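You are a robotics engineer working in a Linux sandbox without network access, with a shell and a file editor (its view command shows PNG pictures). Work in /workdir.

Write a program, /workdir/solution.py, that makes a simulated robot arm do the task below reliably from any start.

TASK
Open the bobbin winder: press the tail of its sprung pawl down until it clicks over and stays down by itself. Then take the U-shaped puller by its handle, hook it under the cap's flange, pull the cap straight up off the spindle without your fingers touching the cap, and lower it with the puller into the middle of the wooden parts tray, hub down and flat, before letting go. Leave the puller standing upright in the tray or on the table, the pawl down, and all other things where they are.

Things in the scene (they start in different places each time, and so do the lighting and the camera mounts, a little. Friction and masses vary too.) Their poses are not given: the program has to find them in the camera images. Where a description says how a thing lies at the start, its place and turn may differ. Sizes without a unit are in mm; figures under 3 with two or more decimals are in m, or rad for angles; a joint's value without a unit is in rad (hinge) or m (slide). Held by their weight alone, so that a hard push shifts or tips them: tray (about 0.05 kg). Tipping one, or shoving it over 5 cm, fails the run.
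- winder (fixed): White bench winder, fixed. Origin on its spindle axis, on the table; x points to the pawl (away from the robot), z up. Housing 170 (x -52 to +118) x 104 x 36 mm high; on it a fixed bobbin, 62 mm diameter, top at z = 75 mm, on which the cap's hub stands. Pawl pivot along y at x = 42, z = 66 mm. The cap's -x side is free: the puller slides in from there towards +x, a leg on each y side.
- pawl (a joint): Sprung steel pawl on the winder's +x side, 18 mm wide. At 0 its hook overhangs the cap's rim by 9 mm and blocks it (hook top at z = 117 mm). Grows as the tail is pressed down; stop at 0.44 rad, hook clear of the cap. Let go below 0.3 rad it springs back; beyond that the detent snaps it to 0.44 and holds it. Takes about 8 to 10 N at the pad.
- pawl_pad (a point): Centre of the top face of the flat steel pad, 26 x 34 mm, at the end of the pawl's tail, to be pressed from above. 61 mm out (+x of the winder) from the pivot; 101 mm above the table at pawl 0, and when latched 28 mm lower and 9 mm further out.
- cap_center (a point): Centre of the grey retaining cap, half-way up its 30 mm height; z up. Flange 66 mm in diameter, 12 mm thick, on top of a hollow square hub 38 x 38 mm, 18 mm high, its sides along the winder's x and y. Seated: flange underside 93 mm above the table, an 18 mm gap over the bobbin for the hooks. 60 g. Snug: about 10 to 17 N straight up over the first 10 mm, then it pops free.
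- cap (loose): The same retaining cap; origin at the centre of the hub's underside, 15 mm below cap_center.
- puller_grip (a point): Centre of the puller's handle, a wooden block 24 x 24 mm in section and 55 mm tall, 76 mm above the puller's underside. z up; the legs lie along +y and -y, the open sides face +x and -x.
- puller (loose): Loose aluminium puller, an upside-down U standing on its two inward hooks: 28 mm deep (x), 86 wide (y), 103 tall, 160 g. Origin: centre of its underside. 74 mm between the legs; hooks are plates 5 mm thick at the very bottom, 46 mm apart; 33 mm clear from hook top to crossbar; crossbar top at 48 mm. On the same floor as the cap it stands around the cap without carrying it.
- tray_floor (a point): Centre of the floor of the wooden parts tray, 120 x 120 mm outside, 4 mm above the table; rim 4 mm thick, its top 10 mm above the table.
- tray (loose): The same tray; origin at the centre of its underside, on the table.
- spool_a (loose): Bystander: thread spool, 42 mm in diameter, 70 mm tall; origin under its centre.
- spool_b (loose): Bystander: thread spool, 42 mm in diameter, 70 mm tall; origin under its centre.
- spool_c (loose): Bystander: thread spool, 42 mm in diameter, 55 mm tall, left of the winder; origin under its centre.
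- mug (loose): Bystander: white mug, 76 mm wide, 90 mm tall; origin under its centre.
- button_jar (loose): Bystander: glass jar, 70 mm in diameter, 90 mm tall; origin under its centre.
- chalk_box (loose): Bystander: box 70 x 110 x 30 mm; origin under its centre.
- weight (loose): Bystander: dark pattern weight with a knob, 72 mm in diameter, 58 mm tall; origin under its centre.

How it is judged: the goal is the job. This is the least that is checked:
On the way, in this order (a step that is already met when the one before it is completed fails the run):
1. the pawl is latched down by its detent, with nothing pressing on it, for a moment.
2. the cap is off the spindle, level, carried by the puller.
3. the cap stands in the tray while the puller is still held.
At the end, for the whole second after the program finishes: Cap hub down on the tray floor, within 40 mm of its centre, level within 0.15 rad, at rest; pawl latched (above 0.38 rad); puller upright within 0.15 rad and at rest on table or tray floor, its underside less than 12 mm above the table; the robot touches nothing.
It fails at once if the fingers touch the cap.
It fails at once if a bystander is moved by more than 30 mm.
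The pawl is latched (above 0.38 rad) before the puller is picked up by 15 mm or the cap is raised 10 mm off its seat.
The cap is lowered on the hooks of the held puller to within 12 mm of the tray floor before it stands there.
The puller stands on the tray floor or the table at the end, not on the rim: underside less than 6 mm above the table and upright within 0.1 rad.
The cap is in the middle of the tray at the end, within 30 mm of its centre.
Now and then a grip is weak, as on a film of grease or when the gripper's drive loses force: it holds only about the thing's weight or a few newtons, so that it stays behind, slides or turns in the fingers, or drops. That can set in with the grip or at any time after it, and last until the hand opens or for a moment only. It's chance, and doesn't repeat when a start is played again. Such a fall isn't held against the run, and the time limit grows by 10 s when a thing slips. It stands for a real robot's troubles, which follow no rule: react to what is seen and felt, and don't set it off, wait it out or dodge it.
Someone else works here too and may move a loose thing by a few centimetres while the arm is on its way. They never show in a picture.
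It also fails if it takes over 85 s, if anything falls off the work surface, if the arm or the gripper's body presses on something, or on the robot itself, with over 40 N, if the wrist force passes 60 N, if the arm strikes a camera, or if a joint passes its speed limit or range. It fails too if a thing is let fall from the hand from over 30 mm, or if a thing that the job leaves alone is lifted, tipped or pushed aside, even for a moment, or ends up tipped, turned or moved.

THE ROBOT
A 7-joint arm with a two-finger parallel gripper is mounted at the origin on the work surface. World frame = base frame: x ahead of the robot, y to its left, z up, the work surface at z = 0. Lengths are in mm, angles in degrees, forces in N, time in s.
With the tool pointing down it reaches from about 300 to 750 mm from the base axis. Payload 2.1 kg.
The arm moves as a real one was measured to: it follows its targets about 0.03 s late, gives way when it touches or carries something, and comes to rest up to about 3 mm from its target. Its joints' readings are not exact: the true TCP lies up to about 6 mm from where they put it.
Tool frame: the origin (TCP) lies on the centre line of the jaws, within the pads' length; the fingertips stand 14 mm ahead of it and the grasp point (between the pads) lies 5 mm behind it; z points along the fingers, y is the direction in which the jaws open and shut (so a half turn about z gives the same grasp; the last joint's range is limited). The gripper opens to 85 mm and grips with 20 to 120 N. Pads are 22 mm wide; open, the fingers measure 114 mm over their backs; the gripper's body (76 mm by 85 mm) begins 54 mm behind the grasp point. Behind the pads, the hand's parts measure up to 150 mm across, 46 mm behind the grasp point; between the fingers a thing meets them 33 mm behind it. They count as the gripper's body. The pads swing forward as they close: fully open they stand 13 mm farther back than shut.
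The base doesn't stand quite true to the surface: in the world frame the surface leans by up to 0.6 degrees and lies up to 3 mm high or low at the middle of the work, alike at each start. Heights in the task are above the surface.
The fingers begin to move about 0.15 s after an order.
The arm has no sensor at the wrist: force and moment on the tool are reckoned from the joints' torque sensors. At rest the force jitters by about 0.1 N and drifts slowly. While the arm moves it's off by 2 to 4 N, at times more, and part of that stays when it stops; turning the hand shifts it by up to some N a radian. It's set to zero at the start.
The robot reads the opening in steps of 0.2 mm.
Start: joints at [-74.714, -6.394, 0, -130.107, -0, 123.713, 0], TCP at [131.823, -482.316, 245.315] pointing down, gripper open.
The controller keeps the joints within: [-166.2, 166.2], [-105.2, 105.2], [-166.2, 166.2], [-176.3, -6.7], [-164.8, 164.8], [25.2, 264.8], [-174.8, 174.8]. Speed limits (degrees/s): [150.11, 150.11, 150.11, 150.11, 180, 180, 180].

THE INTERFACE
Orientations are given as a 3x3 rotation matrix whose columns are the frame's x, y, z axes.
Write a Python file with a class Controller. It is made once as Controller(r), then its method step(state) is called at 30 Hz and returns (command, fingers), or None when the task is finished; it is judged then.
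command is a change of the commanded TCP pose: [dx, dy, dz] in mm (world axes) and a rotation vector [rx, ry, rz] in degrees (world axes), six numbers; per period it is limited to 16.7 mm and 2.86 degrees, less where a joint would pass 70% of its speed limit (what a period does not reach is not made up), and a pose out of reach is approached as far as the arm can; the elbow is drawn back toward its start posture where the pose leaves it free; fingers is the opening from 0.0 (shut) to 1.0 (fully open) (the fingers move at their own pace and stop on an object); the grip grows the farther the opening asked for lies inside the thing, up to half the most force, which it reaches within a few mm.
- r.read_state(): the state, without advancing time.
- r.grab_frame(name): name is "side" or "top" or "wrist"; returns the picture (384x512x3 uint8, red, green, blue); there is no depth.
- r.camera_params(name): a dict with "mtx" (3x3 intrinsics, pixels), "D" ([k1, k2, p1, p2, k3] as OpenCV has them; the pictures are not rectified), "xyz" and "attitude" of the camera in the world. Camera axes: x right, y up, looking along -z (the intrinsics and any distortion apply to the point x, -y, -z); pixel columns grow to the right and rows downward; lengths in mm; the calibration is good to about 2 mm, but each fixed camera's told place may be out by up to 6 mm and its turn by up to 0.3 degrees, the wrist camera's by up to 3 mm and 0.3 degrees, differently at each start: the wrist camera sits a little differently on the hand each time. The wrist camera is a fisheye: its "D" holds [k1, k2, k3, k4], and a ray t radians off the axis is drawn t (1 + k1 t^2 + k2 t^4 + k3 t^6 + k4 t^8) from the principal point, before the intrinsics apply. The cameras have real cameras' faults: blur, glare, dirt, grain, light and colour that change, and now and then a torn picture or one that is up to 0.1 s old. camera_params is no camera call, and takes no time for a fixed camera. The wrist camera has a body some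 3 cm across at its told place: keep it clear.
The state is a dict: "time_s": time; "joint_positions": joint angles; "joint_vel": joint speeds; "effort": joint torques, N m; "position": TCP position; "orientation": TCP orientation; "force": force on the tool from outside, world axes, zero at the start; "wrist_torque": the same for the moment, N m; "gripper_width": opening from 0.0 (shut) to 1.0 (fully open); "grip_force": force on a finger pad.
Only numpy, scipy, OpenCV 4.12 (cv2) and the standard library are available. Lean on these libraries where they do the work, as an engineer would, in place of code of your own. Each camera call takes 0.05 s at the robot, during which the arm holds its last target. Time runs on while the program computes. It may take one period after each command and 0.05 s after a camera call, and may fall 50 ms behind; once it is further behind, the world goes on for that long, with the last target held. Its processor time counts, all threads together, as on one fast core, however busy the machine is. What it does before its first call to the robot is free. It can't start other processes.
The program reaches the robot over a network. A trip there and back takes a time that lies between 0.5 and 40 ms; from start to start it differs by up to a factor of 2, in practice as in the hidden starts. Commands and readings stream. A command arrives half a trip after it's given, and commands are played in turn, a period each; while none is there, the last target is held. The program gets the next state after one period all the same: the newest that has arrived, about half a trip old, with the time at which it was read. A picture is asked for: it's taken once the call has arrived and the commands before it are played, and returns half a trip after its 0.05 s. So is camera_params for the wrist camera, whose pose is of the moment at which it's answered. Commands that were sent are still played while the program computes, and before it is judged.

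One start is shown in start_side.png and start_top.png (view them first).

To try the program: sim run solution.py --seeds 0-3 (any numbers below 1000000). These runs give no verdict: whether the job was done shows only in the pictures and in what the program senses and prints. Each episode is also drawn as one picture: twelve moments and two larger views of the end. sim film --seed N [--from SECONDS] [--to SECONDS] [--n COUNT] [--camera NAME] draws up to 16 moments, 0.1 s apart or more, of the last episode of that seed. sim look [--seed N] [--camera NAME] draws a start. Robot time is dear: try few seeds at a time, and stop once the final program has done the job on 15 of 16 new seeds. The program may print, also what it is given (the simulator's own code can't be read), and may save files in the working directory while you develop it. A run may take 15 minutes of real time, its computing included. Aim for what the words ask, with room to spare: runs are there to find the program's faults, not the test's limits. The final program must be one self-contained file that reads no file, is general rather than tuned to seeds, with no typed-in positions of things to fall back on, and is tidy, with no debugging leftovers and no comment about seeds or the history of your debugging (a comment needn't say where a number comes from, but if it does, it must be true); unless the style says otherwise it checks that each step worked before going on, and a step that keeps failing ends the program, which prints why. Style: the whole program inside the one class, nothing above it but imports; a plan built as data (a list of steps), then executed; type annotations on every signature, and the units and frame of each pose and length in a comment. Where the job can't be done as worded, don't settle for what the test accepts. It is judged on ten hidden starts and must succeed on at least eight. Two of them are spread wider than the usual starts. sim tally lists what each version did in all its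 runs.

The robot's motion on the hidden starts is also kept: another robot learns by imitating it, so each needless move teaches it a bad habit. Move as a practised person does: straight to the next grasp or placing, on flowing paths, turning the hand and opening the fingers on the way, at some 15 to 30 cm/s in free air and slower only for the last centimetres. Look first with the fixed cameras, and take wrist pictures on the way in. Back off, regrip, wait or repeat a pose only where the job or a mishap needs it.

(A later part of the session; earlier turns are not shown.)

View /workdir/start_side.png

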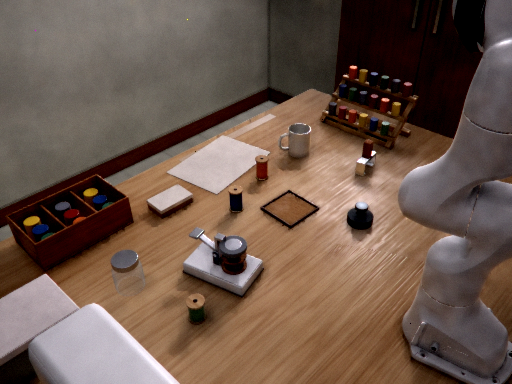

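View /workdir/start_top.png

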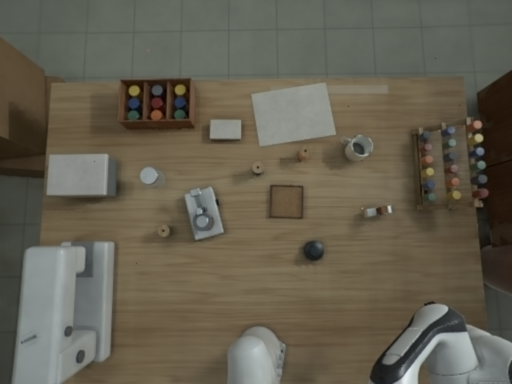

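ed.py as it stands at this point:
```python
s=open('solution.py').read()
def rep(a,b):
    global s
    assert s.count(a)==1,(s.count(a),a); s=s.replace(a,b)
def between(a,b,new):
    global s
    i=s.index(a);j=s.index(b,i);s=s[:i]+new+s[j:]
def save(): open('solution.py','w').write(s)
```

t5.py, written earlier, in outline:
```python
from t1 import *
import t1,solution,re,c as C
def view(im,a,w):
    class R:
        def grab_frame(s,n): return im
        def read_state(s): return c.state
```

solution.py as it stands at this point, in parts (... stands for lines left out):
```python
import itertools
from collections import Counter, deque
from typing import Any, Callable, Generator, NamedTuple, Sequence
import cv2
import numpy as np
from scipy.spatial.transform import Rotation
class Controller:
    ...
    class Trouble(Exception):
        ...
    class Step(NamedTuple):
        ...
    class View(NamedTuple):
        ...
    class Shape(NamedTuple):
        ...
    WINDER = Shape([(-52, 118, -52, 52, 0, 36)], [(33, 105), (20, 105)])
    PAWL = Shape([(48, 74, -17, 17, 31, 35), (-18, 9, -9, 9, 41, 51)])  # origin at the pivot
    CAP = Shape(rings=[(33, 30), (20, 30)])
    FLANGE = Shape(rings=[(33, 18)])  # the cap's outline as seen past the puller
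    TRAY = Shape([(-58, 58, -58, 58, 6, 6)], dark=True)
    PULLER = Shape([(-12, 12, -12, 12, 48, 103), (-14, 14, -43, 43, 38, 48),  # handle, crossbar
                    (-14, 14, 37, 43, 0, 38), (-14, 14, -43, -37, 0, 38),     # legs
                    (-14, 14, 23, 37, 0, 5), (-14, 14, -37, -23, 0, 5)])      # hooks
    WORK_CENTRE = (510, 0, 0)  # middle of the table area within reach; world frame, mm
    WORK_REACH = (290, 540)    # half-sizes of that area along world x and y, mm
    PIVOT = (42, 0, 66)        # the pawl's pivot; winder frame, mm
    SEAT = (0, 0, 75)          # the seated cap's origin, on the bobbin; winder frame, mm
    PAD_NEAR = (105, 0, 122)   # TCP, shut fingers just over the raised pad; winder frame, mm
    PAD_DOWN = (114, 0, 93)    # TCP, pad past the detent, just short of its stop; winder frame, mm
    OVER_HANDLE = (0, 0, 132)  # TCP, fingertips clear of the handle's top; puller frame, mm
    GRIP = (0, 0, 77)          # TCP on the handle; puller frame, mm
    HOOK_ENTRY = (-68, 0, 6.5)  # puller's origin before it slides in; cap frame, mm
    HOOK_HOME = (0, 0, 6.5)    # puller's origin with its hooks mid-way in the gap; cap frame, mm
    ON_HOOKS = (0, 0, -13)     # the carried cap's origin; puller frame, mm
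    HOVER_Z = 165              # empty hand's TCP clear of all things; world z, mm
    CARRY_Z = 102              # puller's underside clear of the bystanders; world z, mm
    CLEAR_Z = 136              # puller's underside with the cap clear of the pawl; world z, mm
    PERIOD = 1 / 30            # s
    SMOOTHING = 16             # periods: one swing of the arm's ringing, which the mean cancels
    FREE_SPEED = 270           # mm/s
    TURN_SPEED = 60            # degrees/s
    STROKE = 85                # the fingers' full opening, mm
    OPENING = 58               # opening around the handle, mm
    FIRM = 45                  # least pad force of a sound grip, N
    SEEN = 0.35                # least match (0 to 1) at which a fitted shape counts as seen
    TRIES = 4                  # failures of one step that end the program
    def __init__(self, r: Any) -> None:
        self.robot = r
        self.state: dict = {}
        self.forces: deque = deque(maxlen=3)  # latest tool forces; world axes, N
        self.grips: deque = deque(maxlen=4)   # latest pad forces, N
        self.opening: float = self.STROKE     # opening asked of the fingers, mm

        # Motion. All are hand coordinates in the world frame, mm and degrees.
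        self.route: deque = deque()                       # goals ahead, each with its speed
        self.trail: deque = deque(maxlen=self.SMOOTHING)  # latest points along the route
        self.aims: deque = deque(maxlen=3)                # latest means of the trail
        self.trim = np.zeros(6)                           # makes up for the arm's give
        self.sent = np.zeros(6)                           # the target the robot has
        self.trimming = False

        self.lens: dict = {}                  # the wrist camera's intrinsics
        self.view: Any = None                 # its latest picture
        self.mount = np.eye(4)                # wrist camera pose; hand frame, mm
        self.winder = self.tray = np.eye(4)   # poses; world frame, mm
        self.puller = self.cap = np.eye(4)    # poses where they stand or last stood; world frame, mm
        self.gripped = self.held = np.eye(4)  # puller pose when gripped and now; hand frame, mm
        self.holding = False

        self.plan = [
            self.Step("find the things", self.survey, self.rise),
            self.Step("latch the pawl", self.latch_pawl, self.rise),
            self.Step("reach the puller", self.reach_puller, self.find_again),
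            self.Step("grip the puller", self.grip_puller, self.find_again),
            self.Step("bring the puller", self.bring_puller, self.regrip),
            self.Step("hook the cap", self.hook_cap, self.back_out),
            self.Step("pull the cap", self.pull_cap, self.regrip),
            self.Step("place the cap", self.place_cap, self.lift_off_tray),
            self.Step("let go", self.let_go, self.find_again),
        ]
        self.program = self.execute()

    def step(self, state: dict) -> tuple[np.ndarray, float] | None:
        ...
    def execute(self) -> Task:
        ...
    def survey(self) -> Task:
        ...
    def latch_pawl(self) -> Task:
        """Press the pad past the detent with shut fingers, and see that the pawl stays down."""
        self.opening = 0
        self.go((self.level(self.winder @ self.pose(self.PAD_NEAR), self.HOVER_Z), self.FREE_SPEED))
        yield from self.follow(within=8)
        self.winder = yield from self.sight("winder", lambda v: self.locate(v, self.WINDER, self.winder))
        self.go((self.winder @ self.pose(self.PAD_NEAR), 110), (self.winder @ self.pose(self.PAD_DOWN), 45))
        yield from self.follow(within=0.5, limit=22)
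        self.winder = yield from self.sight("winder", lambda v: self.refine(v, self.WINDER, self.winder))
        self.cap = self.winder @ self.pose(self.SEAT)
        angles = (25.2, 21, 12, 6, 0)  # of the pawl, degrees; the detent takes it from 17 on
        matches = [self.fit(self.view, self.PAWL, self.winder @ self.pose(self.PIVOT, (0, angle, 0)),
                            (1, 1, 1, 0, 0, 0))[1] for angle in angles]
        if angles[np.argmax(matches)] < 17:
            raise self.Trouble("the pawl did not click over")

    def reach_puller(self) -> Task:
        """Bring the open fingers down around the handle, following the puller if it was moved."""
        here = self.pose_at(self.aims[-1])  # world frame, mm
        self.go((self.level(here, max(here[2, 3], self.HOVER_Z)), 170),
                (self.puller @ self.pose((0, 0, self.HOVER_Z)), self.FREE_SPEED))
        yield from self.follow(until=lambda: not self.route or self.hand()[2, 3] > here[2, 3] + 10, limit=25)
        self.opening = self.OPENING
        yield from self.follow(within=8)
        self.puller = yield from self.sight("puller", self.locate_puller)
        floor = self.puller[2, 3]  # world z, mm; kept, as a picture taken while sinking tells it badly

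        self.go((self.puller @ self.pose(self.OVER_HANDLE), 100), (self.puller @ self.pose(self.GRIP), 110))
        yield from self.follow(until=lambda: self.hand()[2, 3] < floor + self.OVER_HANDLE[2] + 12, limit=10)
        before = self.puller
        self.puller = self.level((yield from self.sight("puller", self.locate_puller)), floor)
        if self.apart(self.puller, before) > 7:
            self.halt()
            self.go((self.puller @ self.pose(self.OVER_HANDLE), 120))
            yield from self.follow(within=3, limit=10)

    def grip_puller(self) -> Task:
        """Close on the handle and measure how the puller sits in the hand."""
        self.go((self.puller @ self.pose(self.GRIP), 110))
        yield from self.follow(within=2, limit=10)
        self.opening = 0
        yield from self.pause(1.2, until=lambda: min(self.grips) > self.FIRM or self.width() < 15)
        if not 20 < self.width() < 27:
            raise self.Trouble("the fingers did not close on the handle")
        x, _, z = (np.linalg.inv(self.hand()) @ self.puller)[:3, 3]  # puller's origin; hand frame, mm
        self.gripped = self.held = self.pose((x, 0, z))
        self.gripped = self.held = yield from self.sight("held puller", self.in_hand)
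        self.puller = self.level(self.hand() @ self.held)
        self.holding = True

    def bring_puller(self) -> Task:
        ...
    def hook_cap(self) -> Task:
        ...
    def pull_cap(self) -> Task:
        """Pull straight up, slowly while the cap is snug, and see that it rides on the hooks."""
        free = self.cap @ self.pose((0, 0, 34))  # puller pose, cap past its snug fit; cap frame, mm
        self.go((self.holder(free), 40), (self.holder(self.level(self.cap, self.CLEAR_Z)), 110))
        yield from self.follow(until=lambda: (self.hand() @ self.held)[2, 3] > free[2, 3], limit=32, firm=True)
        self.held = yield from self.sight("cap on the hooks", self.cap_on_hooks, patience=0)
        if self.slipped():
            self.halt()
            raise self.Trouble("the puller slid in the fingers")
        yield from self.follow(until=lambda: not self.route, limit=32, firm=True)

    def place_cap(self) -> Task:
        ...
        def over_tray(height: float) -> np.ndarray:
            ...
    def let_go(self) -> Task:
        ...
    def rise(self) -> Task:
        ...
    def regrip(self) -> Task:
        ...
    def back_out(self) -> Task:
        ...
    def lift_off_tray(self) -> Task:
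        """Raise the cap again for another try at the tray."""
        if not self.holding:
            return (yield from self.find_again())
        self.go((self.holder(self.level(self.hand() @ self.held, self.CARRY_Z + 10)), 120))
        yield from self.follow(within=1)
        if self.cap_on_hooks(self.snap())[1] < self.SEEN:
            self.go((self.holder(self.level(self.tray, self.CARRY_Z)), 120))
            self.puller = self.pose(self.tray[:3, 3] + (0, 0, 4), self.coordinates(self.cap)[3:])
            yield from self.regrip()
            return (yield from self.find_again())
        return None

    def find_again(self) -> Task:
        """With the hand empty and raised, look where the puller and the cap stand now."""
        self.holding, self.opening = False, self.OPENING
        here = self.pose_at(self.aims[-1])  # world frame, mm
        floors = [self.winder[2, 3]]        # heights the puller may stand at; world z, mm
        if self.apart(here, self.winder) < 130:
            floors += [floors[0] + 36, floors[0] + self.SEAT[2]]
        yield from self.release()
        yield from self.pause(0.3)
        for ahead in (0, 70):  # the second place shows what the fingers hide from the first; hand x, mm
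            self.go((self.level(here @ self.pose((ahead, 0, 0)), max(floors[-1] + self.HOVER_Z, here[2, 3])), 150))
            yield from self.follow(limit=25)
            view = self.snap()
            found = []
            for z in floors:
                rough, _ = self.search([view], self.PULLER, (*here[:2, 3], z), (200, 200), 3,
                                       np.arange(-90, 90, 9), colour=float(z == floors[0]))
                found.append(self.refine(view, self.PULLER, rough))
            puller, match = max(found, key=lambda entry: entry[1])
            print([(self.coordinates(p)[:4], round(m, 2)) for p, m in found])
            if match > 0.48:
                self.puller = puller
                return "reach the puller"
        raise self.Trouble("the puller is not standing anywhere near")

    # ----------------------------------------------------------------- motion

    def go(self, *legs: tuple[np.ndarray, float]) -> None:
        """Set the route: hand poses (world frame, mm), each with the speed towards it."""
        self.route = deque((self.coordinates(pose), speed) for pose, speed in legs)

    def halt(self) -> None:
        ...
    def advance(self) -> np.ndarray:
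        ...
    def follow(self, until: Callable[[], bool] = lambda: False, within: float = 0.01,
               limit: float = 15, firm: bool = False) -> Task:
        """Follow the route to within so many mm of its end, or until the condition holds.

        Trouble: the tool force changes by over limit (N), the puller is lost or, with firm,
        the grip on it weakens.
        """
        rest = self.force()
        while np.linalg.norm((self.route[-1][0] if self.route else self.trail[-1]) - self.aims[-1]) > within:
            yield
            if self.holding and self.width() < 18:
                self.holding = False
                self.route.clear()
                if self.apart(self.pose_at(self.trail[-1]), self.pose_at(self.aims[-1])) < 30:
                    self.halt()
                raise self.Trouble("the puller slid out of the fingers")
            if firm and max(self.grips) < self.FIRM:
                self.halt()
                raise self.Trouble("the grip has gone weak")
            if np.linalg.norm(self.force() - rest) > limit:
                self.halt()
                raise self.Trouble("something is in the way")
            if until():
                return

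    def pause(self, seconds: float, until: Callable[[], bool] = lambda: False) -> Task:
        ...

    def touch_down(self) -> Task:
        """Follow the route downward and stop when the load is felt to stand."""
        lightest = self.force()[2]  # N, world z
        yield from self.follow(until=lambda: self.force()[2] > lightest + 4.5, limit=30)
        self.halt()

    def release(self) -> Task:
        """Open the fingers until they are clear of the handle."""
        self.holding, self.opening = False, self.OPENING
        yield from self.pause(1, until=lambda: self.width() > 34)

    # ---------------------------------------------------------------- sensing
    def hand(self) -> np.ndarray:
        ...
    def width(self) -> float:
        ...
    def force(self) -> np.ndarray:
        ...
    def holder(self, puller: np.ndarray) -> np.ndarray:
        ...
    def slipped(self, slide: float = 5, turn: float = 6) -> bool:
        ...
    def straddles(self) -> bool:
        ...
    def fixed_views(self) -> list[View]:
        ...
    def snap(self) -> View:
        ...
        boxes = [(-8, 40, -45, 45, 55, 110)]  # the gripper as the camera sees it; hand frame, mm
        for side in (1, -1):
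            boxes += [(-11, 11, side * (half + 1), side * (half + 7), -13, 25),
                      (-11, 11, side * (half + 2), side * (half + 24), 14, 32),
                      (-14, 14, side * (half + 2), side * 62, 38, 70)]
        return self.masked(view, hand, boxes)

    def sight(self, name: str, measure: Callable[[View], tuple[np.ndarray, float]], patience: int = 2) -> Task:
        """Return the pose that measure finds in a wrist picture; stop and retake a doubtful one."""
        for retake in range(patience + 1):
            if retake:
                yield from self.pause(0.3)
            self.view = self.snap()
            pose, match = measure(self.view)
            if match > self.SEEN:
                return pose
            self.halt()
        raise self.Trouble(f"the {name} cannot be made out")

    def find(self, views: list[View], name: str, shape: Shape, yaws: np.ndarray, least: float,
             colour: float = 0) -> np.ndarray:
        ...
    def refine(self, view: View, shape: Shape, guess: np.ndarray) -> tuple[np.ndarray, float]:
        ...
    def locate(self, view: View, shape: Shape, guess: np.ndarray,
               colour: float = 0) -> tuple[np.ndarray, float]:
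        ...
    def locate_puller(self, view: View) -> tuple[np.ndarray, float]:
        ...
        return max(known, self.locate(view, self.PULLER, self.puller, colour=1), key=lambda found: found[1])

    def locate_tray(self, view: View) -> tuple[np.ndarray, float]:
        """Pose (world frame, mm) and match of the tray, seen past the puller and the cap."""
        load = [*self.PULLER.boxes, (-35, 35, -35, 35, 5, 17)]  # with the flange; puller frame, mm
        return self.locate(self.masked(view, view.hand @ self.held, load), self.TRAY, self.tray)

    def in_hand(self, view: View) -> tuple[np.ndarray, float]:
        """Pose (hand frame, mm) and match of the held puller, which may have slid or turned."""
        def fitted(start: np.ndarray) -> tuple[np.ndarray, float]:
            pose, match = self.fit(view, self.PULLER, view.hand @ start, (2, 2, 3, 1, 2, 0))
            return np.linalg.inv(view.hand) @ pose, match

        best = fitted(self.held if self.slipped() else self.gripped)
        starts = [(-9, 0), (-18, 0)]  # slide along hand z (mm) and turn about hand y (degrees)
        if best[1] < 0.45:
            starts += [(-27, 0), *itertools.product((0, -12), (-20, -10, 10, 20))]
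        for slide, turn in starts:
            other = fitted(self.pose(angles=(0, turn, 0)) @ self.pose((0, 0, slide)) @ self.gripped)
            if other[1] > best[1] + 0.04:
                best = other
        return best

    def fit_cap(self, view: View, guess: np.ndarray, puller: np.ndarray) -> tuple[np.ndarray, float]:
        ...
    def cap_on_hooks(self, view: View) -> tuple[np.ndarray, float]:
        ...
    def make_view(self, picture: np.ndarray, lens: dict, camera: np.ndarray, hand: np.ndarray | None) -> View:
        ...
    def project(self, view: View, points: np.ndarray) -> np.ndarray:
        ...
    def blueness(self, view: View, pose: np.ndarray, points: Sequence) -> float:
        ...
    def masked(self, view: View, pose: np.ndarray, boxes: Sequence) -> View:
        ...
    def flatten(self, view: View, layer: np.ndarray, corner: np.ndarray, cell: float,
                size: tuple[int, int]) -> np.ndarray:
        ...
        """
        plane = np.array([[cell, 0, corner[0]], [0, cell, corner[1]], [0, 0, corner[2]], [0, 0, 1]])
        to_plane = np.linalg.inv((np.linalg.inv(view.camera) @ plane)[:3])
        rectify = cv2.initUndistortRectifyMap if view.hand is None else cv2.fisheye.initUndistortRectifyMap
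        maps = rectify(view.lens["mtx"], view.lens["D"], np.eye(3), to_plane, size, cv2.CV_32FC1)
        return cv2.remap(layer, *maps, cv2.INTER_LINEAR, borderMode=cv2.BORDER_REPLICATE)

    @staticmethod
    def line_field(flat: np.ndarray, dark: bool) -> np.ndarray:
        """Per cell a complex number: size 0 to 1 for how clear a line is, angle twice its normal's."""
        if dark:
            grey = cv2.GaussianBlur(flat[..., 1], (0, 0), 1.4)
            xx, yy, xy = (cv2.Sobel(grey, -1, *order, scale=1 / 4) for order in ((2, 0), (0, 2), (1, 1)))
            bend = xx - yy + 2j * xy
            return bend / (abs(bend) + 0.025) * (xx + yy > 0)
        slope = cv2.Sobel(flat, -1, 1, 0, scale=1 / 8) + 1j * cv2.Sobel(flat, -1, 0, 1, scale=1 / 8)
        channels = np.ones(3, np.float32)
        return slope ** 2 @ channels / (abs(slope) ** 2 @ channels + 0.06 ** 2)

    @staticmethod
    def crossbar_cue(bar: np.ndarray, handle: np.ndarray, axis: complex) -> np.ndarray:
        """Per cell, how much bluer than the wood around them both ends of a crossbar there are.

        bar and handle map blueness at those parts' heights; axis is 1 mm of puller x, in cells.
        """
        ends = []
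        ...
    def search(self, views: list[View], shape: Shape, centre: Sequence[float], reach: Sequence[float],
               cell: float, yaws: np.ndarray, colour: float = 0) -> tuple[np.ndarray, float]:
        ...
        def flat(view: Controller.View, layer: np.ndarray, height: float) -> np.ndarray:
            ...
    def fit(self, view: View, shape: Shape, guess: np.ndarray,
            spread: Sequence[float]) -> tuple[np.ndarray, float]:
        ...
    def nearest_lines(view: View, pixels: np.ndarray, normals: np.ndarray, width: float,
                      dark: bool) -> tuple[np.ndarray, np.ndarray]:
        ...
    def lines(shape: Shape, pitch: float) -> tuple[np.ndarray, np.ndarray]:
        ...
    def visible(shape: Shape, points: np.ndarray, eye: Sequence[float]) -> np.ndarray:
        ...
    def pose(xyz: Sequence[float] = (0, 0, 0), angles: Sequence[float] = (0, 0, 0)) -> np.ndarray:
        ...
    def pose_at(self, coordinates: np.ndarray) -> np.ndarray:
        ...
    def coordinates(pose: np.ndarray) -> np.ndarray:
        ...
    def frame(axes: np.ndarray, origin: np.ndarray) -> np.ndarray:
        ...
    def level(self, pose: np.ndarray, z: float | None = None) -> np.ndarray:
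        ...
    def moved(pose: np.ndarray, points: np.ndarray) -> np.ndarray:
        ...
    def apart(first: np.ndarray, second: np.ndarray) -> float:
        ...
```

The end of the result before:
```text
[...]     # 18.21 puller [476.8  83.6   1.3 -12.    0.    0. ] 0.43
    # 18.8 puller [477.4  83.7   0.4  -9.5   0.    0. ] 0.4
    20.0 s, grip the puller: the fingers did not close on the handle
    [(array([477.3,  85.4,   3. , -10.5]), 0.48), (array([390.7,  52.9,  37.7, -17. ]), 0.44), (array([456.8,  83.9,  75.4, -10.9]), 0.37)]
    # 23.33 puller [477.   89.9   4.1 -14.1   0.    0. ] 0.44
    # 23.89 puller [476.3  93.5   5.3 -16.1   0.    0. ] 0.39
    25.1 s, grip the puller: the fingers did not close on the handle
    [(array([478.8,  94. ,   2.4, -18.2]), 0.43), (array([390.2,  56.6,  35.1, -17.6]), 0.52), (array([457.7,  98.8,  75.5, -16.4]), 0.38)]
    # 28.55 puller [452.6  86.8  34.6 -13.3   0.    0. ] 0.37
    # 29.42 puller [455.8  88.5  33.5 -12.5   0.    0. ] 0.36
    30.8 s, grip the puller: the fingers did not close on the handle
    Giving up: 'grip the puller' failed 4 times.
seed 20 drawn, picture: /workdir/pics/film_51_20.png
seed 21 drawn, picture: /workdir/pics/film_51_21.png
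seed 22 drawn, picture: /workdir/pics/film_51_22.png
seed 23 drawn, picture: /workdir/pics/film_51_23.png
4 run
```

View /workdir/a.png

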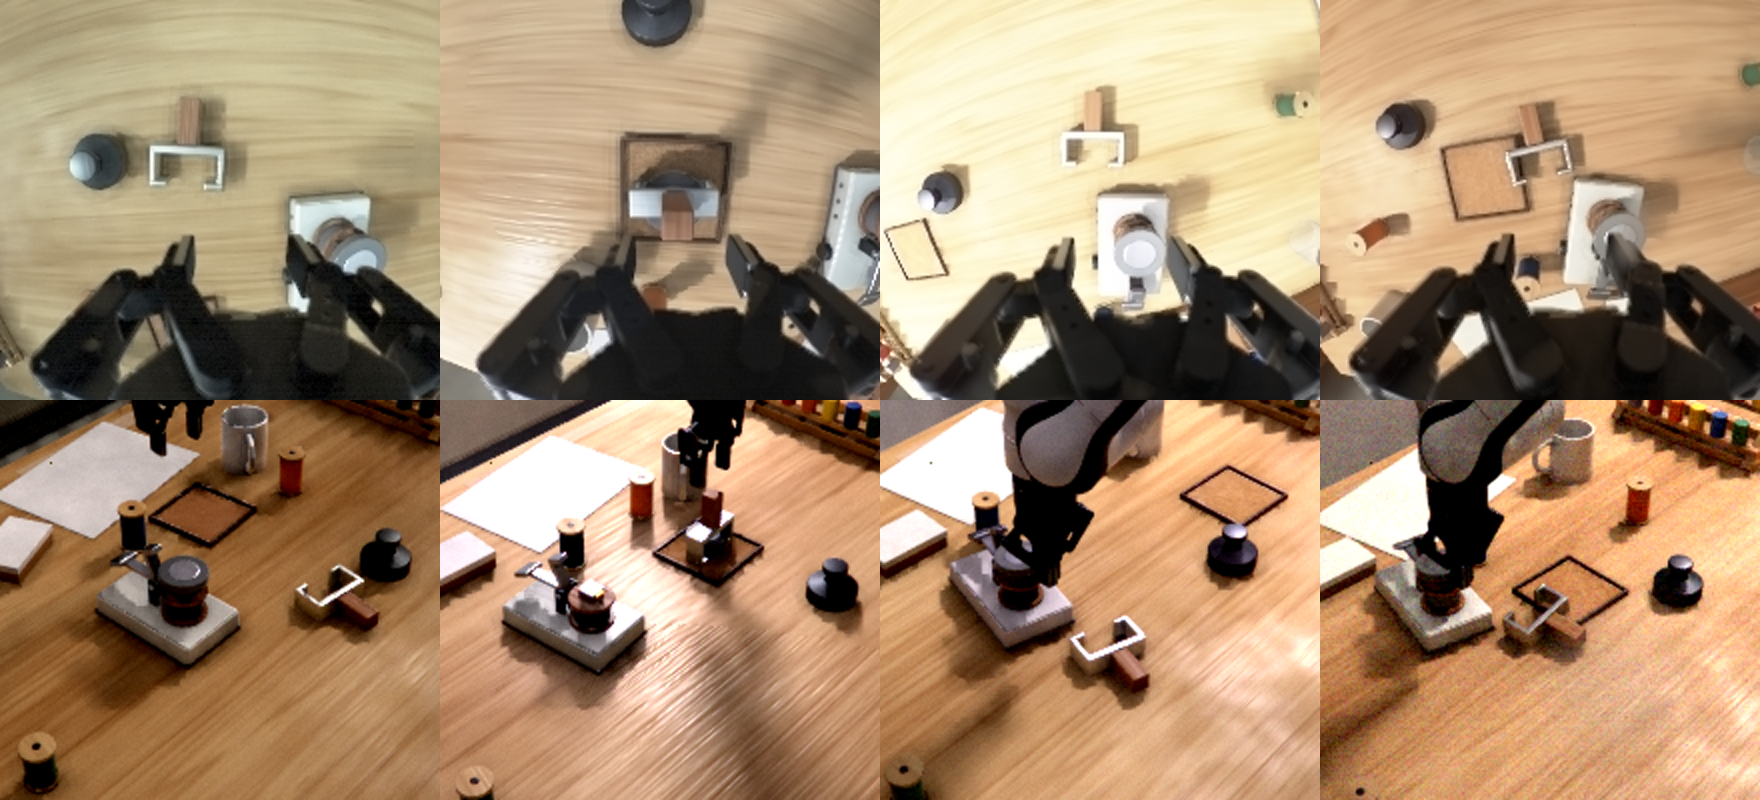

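```bash
cd /workdir; python3 - <<'E'
from ed import *
between("    def find_again(","    # ----------------------------------------------------------------- motion",'''    def find_again(self) -> Task:
        """With the hand empty and raised, look where the puller and the cap are now."""
        yield from self.release()
        yield from self.pause(0.3)
        here = self.pose_at(self.aims[-1])  # world frame, mm
        height = self.HOVER_Z + (self.SEAT[2] if self.apart(here, self.winder) < 130 else 0)  # world z, mm
        for ahead in (0, 80):  # the second place shows what the fingers hide from the first; hand x, mm
            self.go((self.level(here, max(height, here[2, 3])), 150),
                    (self.level(here @ self.pose((ahead, 0, 0)), max(height, here[2, 3])), 150))
            yield from self.follow(limit=25)
            view = self.snap()
            puller = self.spot_puller(view)
            cap = self.spot_cap(view, puller) if self.cap_pulled and puller is not None else self.cap
            if puller is not None and cap is not None:
                self.puller, self.cap = puller, cap
                return "stand the puller up"
        raise self.Trouble("the puller is nowhere near" if puller is None else "the cap is not standing anywhere near")

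''')
rep('''    def reach_puller(''','''    def stand_puller_up(self) -> Task:
        """If the puller has fallen over, take its handle at a slant and tip it upright."""
        up = self.puller[:3, 2]  # the handle's direction, world axes
        if up[2] > 0.7:
            return
        lean = 1 if up[0] > 0 else -1  # the hand leans the way the handle points
        yaw = np.degrees(np.arctan2(lean * up[1], lean * up[0]))
        middle = self.moved(self.puller, np.array([0, 0, 80]))  # of the handle; world frame, mm
        grasp = self.pose(middle + (0, 0, 9), (yaw, 40 * lean, 0))  # hand pose; world frame, mm
        self.go((self.raised(grasp, 150), 200), (self.raised(grasp, 30), 150), (grasp, 50))
        yield from self.follow(within=1, limit=12)
        yield from self.close()
        self.held = np.linalg.inv(grasp) @ self.puller
        self.holding = True

        self.go((self.raised(grasp, 150), 150))
        yield from self.follow(until=lambda: not self.route)
        standing = self.standing_place(lean, yaw)
        self.go((self.raised(standing, self.CLEAR_Z), 200), (self.raised(standing, 18), 130),
                (self.raised(standing, -8), 28))
        yield from self.follow(within=24)
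        yield from self.touch_down()
        self.puller = self.level(self.hand() @ self.held, self.winder[2, 3])
        self.puller = self.nearest_turn(self.puller)
        yield from self.release()
        clear = self.hand() @ self.pose((0, 0, 60))  # drawn back along the fingers; world frame, mm
        self.go((clear, 120), (self.raised(clear, 50), 150))
        yield from self.follow(until=lambda: not self.route)

    def standing_place(self, lean: int, yaw: float) -> np.ndarray:
        """The hand pose (world frame, mm) that stands the puller, held at a slant, on free table.

        Free are the place where it lay and the one where it first stood. The best keeps the
        leaning hand away from the winder, the tray and the cap, and within the arm's reach.
        """
        places = [self.moved(self.puller, np.array([0, 0, z])) for z in (20, 60)] + [self.first_place]
        options = []
        for place, turn in itertools.product(places, (0, -30, 30, -60, 60)):
            hand = self.pose(angles=(yaw + turn, -50 * lean, 0))
            hand[:3, 3] = (*place[:2], self.winder[2, 3]) - (hand @ self.held)[:3, 3]
            body, wrist = (hand @ self.pose((0, 0, z)) for z in (80, 270))  # along hand z, mm
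            foot = hand @ self.held
            room = min(self.apart(body, self.winder) - 120, self.apart(foot, self.winder) - 110,
                       self.apart(foot, self.tray) - 120, self.apart(foot, self.cap) - 90,
                       self.apart(wrist, np.eye(4)) - 280, 700 - self.apart(wrist, np.eye(4)), 20)  # mm
            options.append((room - 0.1 * abs(turn) - 0.02 * self.apart(foot, self.puller), hand))
        return max(options, key=lambda option: option[0])[1]

    def reach_puller(''')
rep('''        self.puller = self.level(self.hand() @ self.held, self.winder[2, 3])
        self.puller = self.nearest_turn(self.puller)
''','''        x, y, _, turn, _, _ = self.coordinates(self.hand() @ self.held)
        self.puller = self.pose((x, y, self.winder[2, 3]), ((turn + 90) % 180 - 90, 0, 0))
''')
rep('''            self.Step("reach the puller"''','''            self.Step("stand the puller up", self.stand_puller_up, self.find_again),
            self.Step("reach the puller"''')
rep('''        self.opening = 0
        yield from self.pause(1.2, until=lambda: min(self.grips) > self.FIRM or self.width() < 15)
        if not 20 < self.width() < 27:
            raise self.Trouble("the fingers did not close on the handle")
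''','''        yield from self.close()
''')
rep('''    def release(''','''    def close(self) -> Task:
        """Close the fingers, and check by their opening that they have the handle."""
        self.opening = 0
        yield from self.pause(1, until=lambda: min(self.grips) > self.FIRM or self.width() < 15)
        if not 20 < self.width() < 27:
            raise self.Trouble("the fingers did not close on the handle")

    def release(''')
rep("""colour=3)
""","""colour=3)
        self.first_place = self.puller[:3, 3]
""")
rep("""        self.holding = False

        self.plan""","""        self.first_place = np.zeros(3)        # where the puller stood at the start; world frame, mm
        self.holding = self.cap_pulled = False

        self.plan""")
rep("""        free = self.cap @ self.pose((0, 0, 34))""","""        self.cap_pulled = True
        free = self.cap @ self.pose((0, 0, 34))""")
rep(", patience=0)",")")
rep(", patience: int = 2)",")");rep("range(patience + 1)","range(3)")
rep("""self.level(self.hand() @ self.held, self.CARRY_Z + 10)), 120))""","""self.level(self.hand() @ self.held, self.CLEAR_Z)), 120))""")
rep("""            self.go((self.holder(self.level(self.tray, self.CARRY_Z)), 120))
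""","")
rep('''    def in_hand(''','''    def spot_puller(self, view: View) -> np.ndarray | None:
        """Pose (world frame, mm) of a lost puller: on the bobbin, or upright or lying on the table."""
        centre = (*view.hand[:2, 3], self.winder[2, 3])  # world frame, mm
        seat = self.winder @ self.pose(self.SEAT)        # world frame, mm
        guesses = [seat @ self.pose((x, 0, 0)) for x in range(-30, 13, 6)]
        # Upright, on its face and on a leg: puller poses in a frame on the table, mm.
        for posture, turn in ((np.eye(4), 90), (self.pose((-50, 0, 14), (0, 90, 0)), 180),
                              (self.pose((0, 50, 43), (0, 0, 90)), 180)):
            corners = [self.moved(posture, np.reshape(box, (3, 2)).T) for box in self.PULLER.boxes]
            shape = self.Shape([np.sort(np.rint(pair), axis=0).T.ravel() for pair in corners])
            rough, _ = self.search([view], shape, centre, (210, 210), 3, np.arange(-turn, turn, 8),
                                   colour=float(turn == 90))
            guesses.append(rough @ posture)
        best, least = None, 0.5
        for guess in guesses:
            pose, match = self.fit(view, self.PULLER, guess, (4, 4, 4, 4, 4, 4))
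            handle = self.blueness(view, pose, list(itertools.product((-6, 6), (-6, 6), (70, 85, 98))))
            metal = self.blueness(view, pose, list(itertools.product((-10, 10), (-38, -30, 30, 38), (44,))))
            x, y, z = (np.linalg.inv(self.winder) @ pose @ self.pose((0, 0, 40)))[:3, 3]  # winder frame, mm
            inside = -52 < x < 118 and abs(y) < 52 and z < 90
            print(self.coordinates(pose), round(match, 2), round(metal - handle, 2), inside)
            if match > least and metal > handle + 0.25 and not inside:
                best, least = pose, match
        return self.level(best) if best is not None and best[2, 2] > 0.7 else best

    def spot_cap(self, view: View, puller: np.ndarray) -> np.ndarray | None:
        """Pose of a lost cap: between the puller's legs, on its seat or on the table; world frame, mm."""
        if puller[2, 2] > 0.7:
            cap, match = self.fit_cap(view, puller, puller)
            print('legs', match)
            if match > 0.45:
                return cap
        view = self.masked(view, puller, self.PULLER.boxes)
        rough, _ = self.search([view], self.CAP, (*view.hand[:2, 3], self.winder[2, 3]), (210, 210), 3,
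                               self.coordinates(self.cap)[3:4])
        cap, match = max((self.fit(view, self.CAP, guess, (5, 5, 4, 0, 0, 0))
                          for guess in (self.winder @ self.pose(self.SEAT), rough)), key=lambda found: found[1])
        print('cap', self.coordinates(cap), match)
        return cap if match > 0.55 else None

    def in_hand(''')
rep('''    @staticmethod
    def moved(''','''    def raised(self, pose: np.ndarray, rise: float) -> np.ndarray:
        """The pose moved up by rise; world frame, mm."""
        return self.pose((0, 0, rise)) @ pose

    @staticmethod
    def moved(''')
save()
E
cat > t8.py <<'E'
from t5 import *
import sys
for f in sorted(glob.glob('data/r_*'))[-int(sys.argv[1]):]:
    e=pickle.load(open(f,'rb'));ti=[float(n.split()[0]) for n in e['N'] if 'INJECT' in n]
    w=[v for v in e['V'] if v[2][2] is not None and v[0]>(ti[0]+1 if ti else 99)] or [e['V'][-3]]
    c.winder=c.pose_at(list(notes(e,' winder ['))[1][1]);c.cap=c.winder@c.pose(c.SEAT);_,im,a=w[0];v=view(im,a,a[3]);t=time.time();p=c.spot_puller(v);print('->',p is not None and c.coordinates(p),time.time()-t)
    if p is not None: c.spot_cap(v,p)
E
python3 t8.py 4 2>&1 | grep -v -i -e warn -e as_euler
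```

```text
[444.3  47.8  74.1  -2.8  -2.4  -1.5] 0.28 0.01 False
[449.4  48.7  72.5  -0.1   1.9   0.5] 0.29 0.06 False
[453.6  48.   73.2   1.2   0.6   3. ] 0.29 -0.04 False
[457.3  47.9  73.3   2.2   2.1  -1.5] 0.25 0.16 False
[466.   47.8  73.8   2.9  -0.6   0.6] 0.2 -0.04 False
[474.1  45.3  71.7  -0.5   0.6   2.9] 0.3 0.0 False
[476.9  47.5  72.4   1.4   1.5   1.2] 0.21 -0.03 False
[483.   50.2  74.6   1.3   1.5  -0.6] 0.18 -0.05 False
[434.7  42.6   1.6   4.   -2.1   2.1] 0.49 0.13 True
[ 397.4 -135.9   15.   -13.9   86.8  172.5] 0.72 0.37 False
[ 398.1 -109.7   40.9  -98.9   -1.7   96.1] 0.49 0.33 False
-> [ 397.4 -135.9   15.   -13.9   86.8  172.5] 0.6239159107208252
cap [475.   48.4  75.7   0.9   0.    0. ] 0.7733629469209613
[497.3  69.5  72.7   5.4  -4.8  -1.6] 0.23 -0.03 False
[499.   71.4  73.6   7.5   0.8  -0.7] 0.28 -0.06 False
[501.2  71.9  73.5   9.6   2.4  -0.6] 0.28 -0.12 False
[510.2  72.2  72.8   9.8  -0.2  -1.7] 0.3 -0.14 False
[515.3  73.5  72.4   7.8   2.   -1.6] 0.29 -0.19 False
[522.5  74.7  73.3   6.5  -2.4  -0.6] 0.26 -0.19 False
[529.9  72.5  71.5   3.1   1.   -3.6] 0.27 -0.14 False
[534.5  72.9  71.2   6.5   2.9  -4.1] 0.26 -0.1 False
[ 537.5 -186.3   -0.5    6.8    0.5    0.1] 0.72 0.49 False
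[ 520.6 -197.3    7.5  -65.6   82.6   19.9] 0.53 0.0 False
[ 517.1 -212.2   37.7   93.3   -1.4   90.5] 0.54 0.17 False
-> [ 537.5 -186.3   -0.5    6.8    0.     0. ] 0.6460998058319092
legs 0.6784896057330735
[486.3  81.1  77.7 -16.4  -3.8   0.1] 0.38 -0.05 False
[491.2  80.1  77.6 -17.   -0.3   0.7] 0.37 -0.06 False
[493.2  78.8  78.1 -15.1   2.1  -0.4] 0.36 -0.06 False
[500.6  76.6  76.8 -16.2   1.1  -0.2] 0.38 -0.05 False
[507.   74.7  79.5 -16.7  -2.2  -0.6] 0.36 -0.04 False
[514.   72.8  76.5 -15.9  -5.2  -0.1] 0.39 -0.04 False
[515.2  72.4  76.3 -16.   -4.1  -0.4] 0.36 -0.03 False
[526.8  68.9  80.1 -16.4   0.5  -1. ] 0.32 -0.01 False
[473.6  84.4   1.7 -11.2   2.7   0.4] 0.51 0.21 True
[ 411.4   49.    14.7   20.7   89.3 -143.1] 0.71 0.37 False
[ 417.2   75.1   44.6 -100.7    0.3   90.1] 0.44 0.37 False
-> [ 411.4   49.    14.7   20.7   89.3 -143.1] 0.6351814270019531
cap [520.6  79.6  76.5 -15.5   0.    0. ] 0.6706131388168989
[553.5  62.   77.5 -16.2  -2.1   1.5] 0.31 -0.31 False
[556.4  64.3  77.1 -16.9   2.3   5.4] 0.34 -0.26 False
[561.4  65.5  76.4 -13.3   0.2   7.6] 0.36 -0.3 False
[567.5  65.4  75.8  -9.7  -0.9   5.5] 0.35 -0.27 False
[576.6  62.7  77.3 -14.2   0.5   2.4] 0.33 0.01 False
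[583.9  58.3  77.4 -17.1   2.5  -1.4] 0.3 0.08 False
[590.4  56.4  77.2 -16.5   0.7  -1.1] 0.32 0.12 False
[594.1  56.9  77.2 -14.   -0.5  -1.5] 0.3 0.11 False
[538.3  57.6  -0.2 -11.    3.2   3.1] 0.54 0.23 True
[ 506.7  -25.4   17.4   62.7   85.9 -118.6] 0.74 0.4 False
[506.7  -4.6  42.4 -91.    3.9  93.5] 0.59 0.37 False
-> [ 506.7  -25.4   17.4   62.7   85.9 -118.6] 0.632993221282959
cap [583.8  53.3  76.5 -16.    0.    0. ] 0.6579488434899223
```

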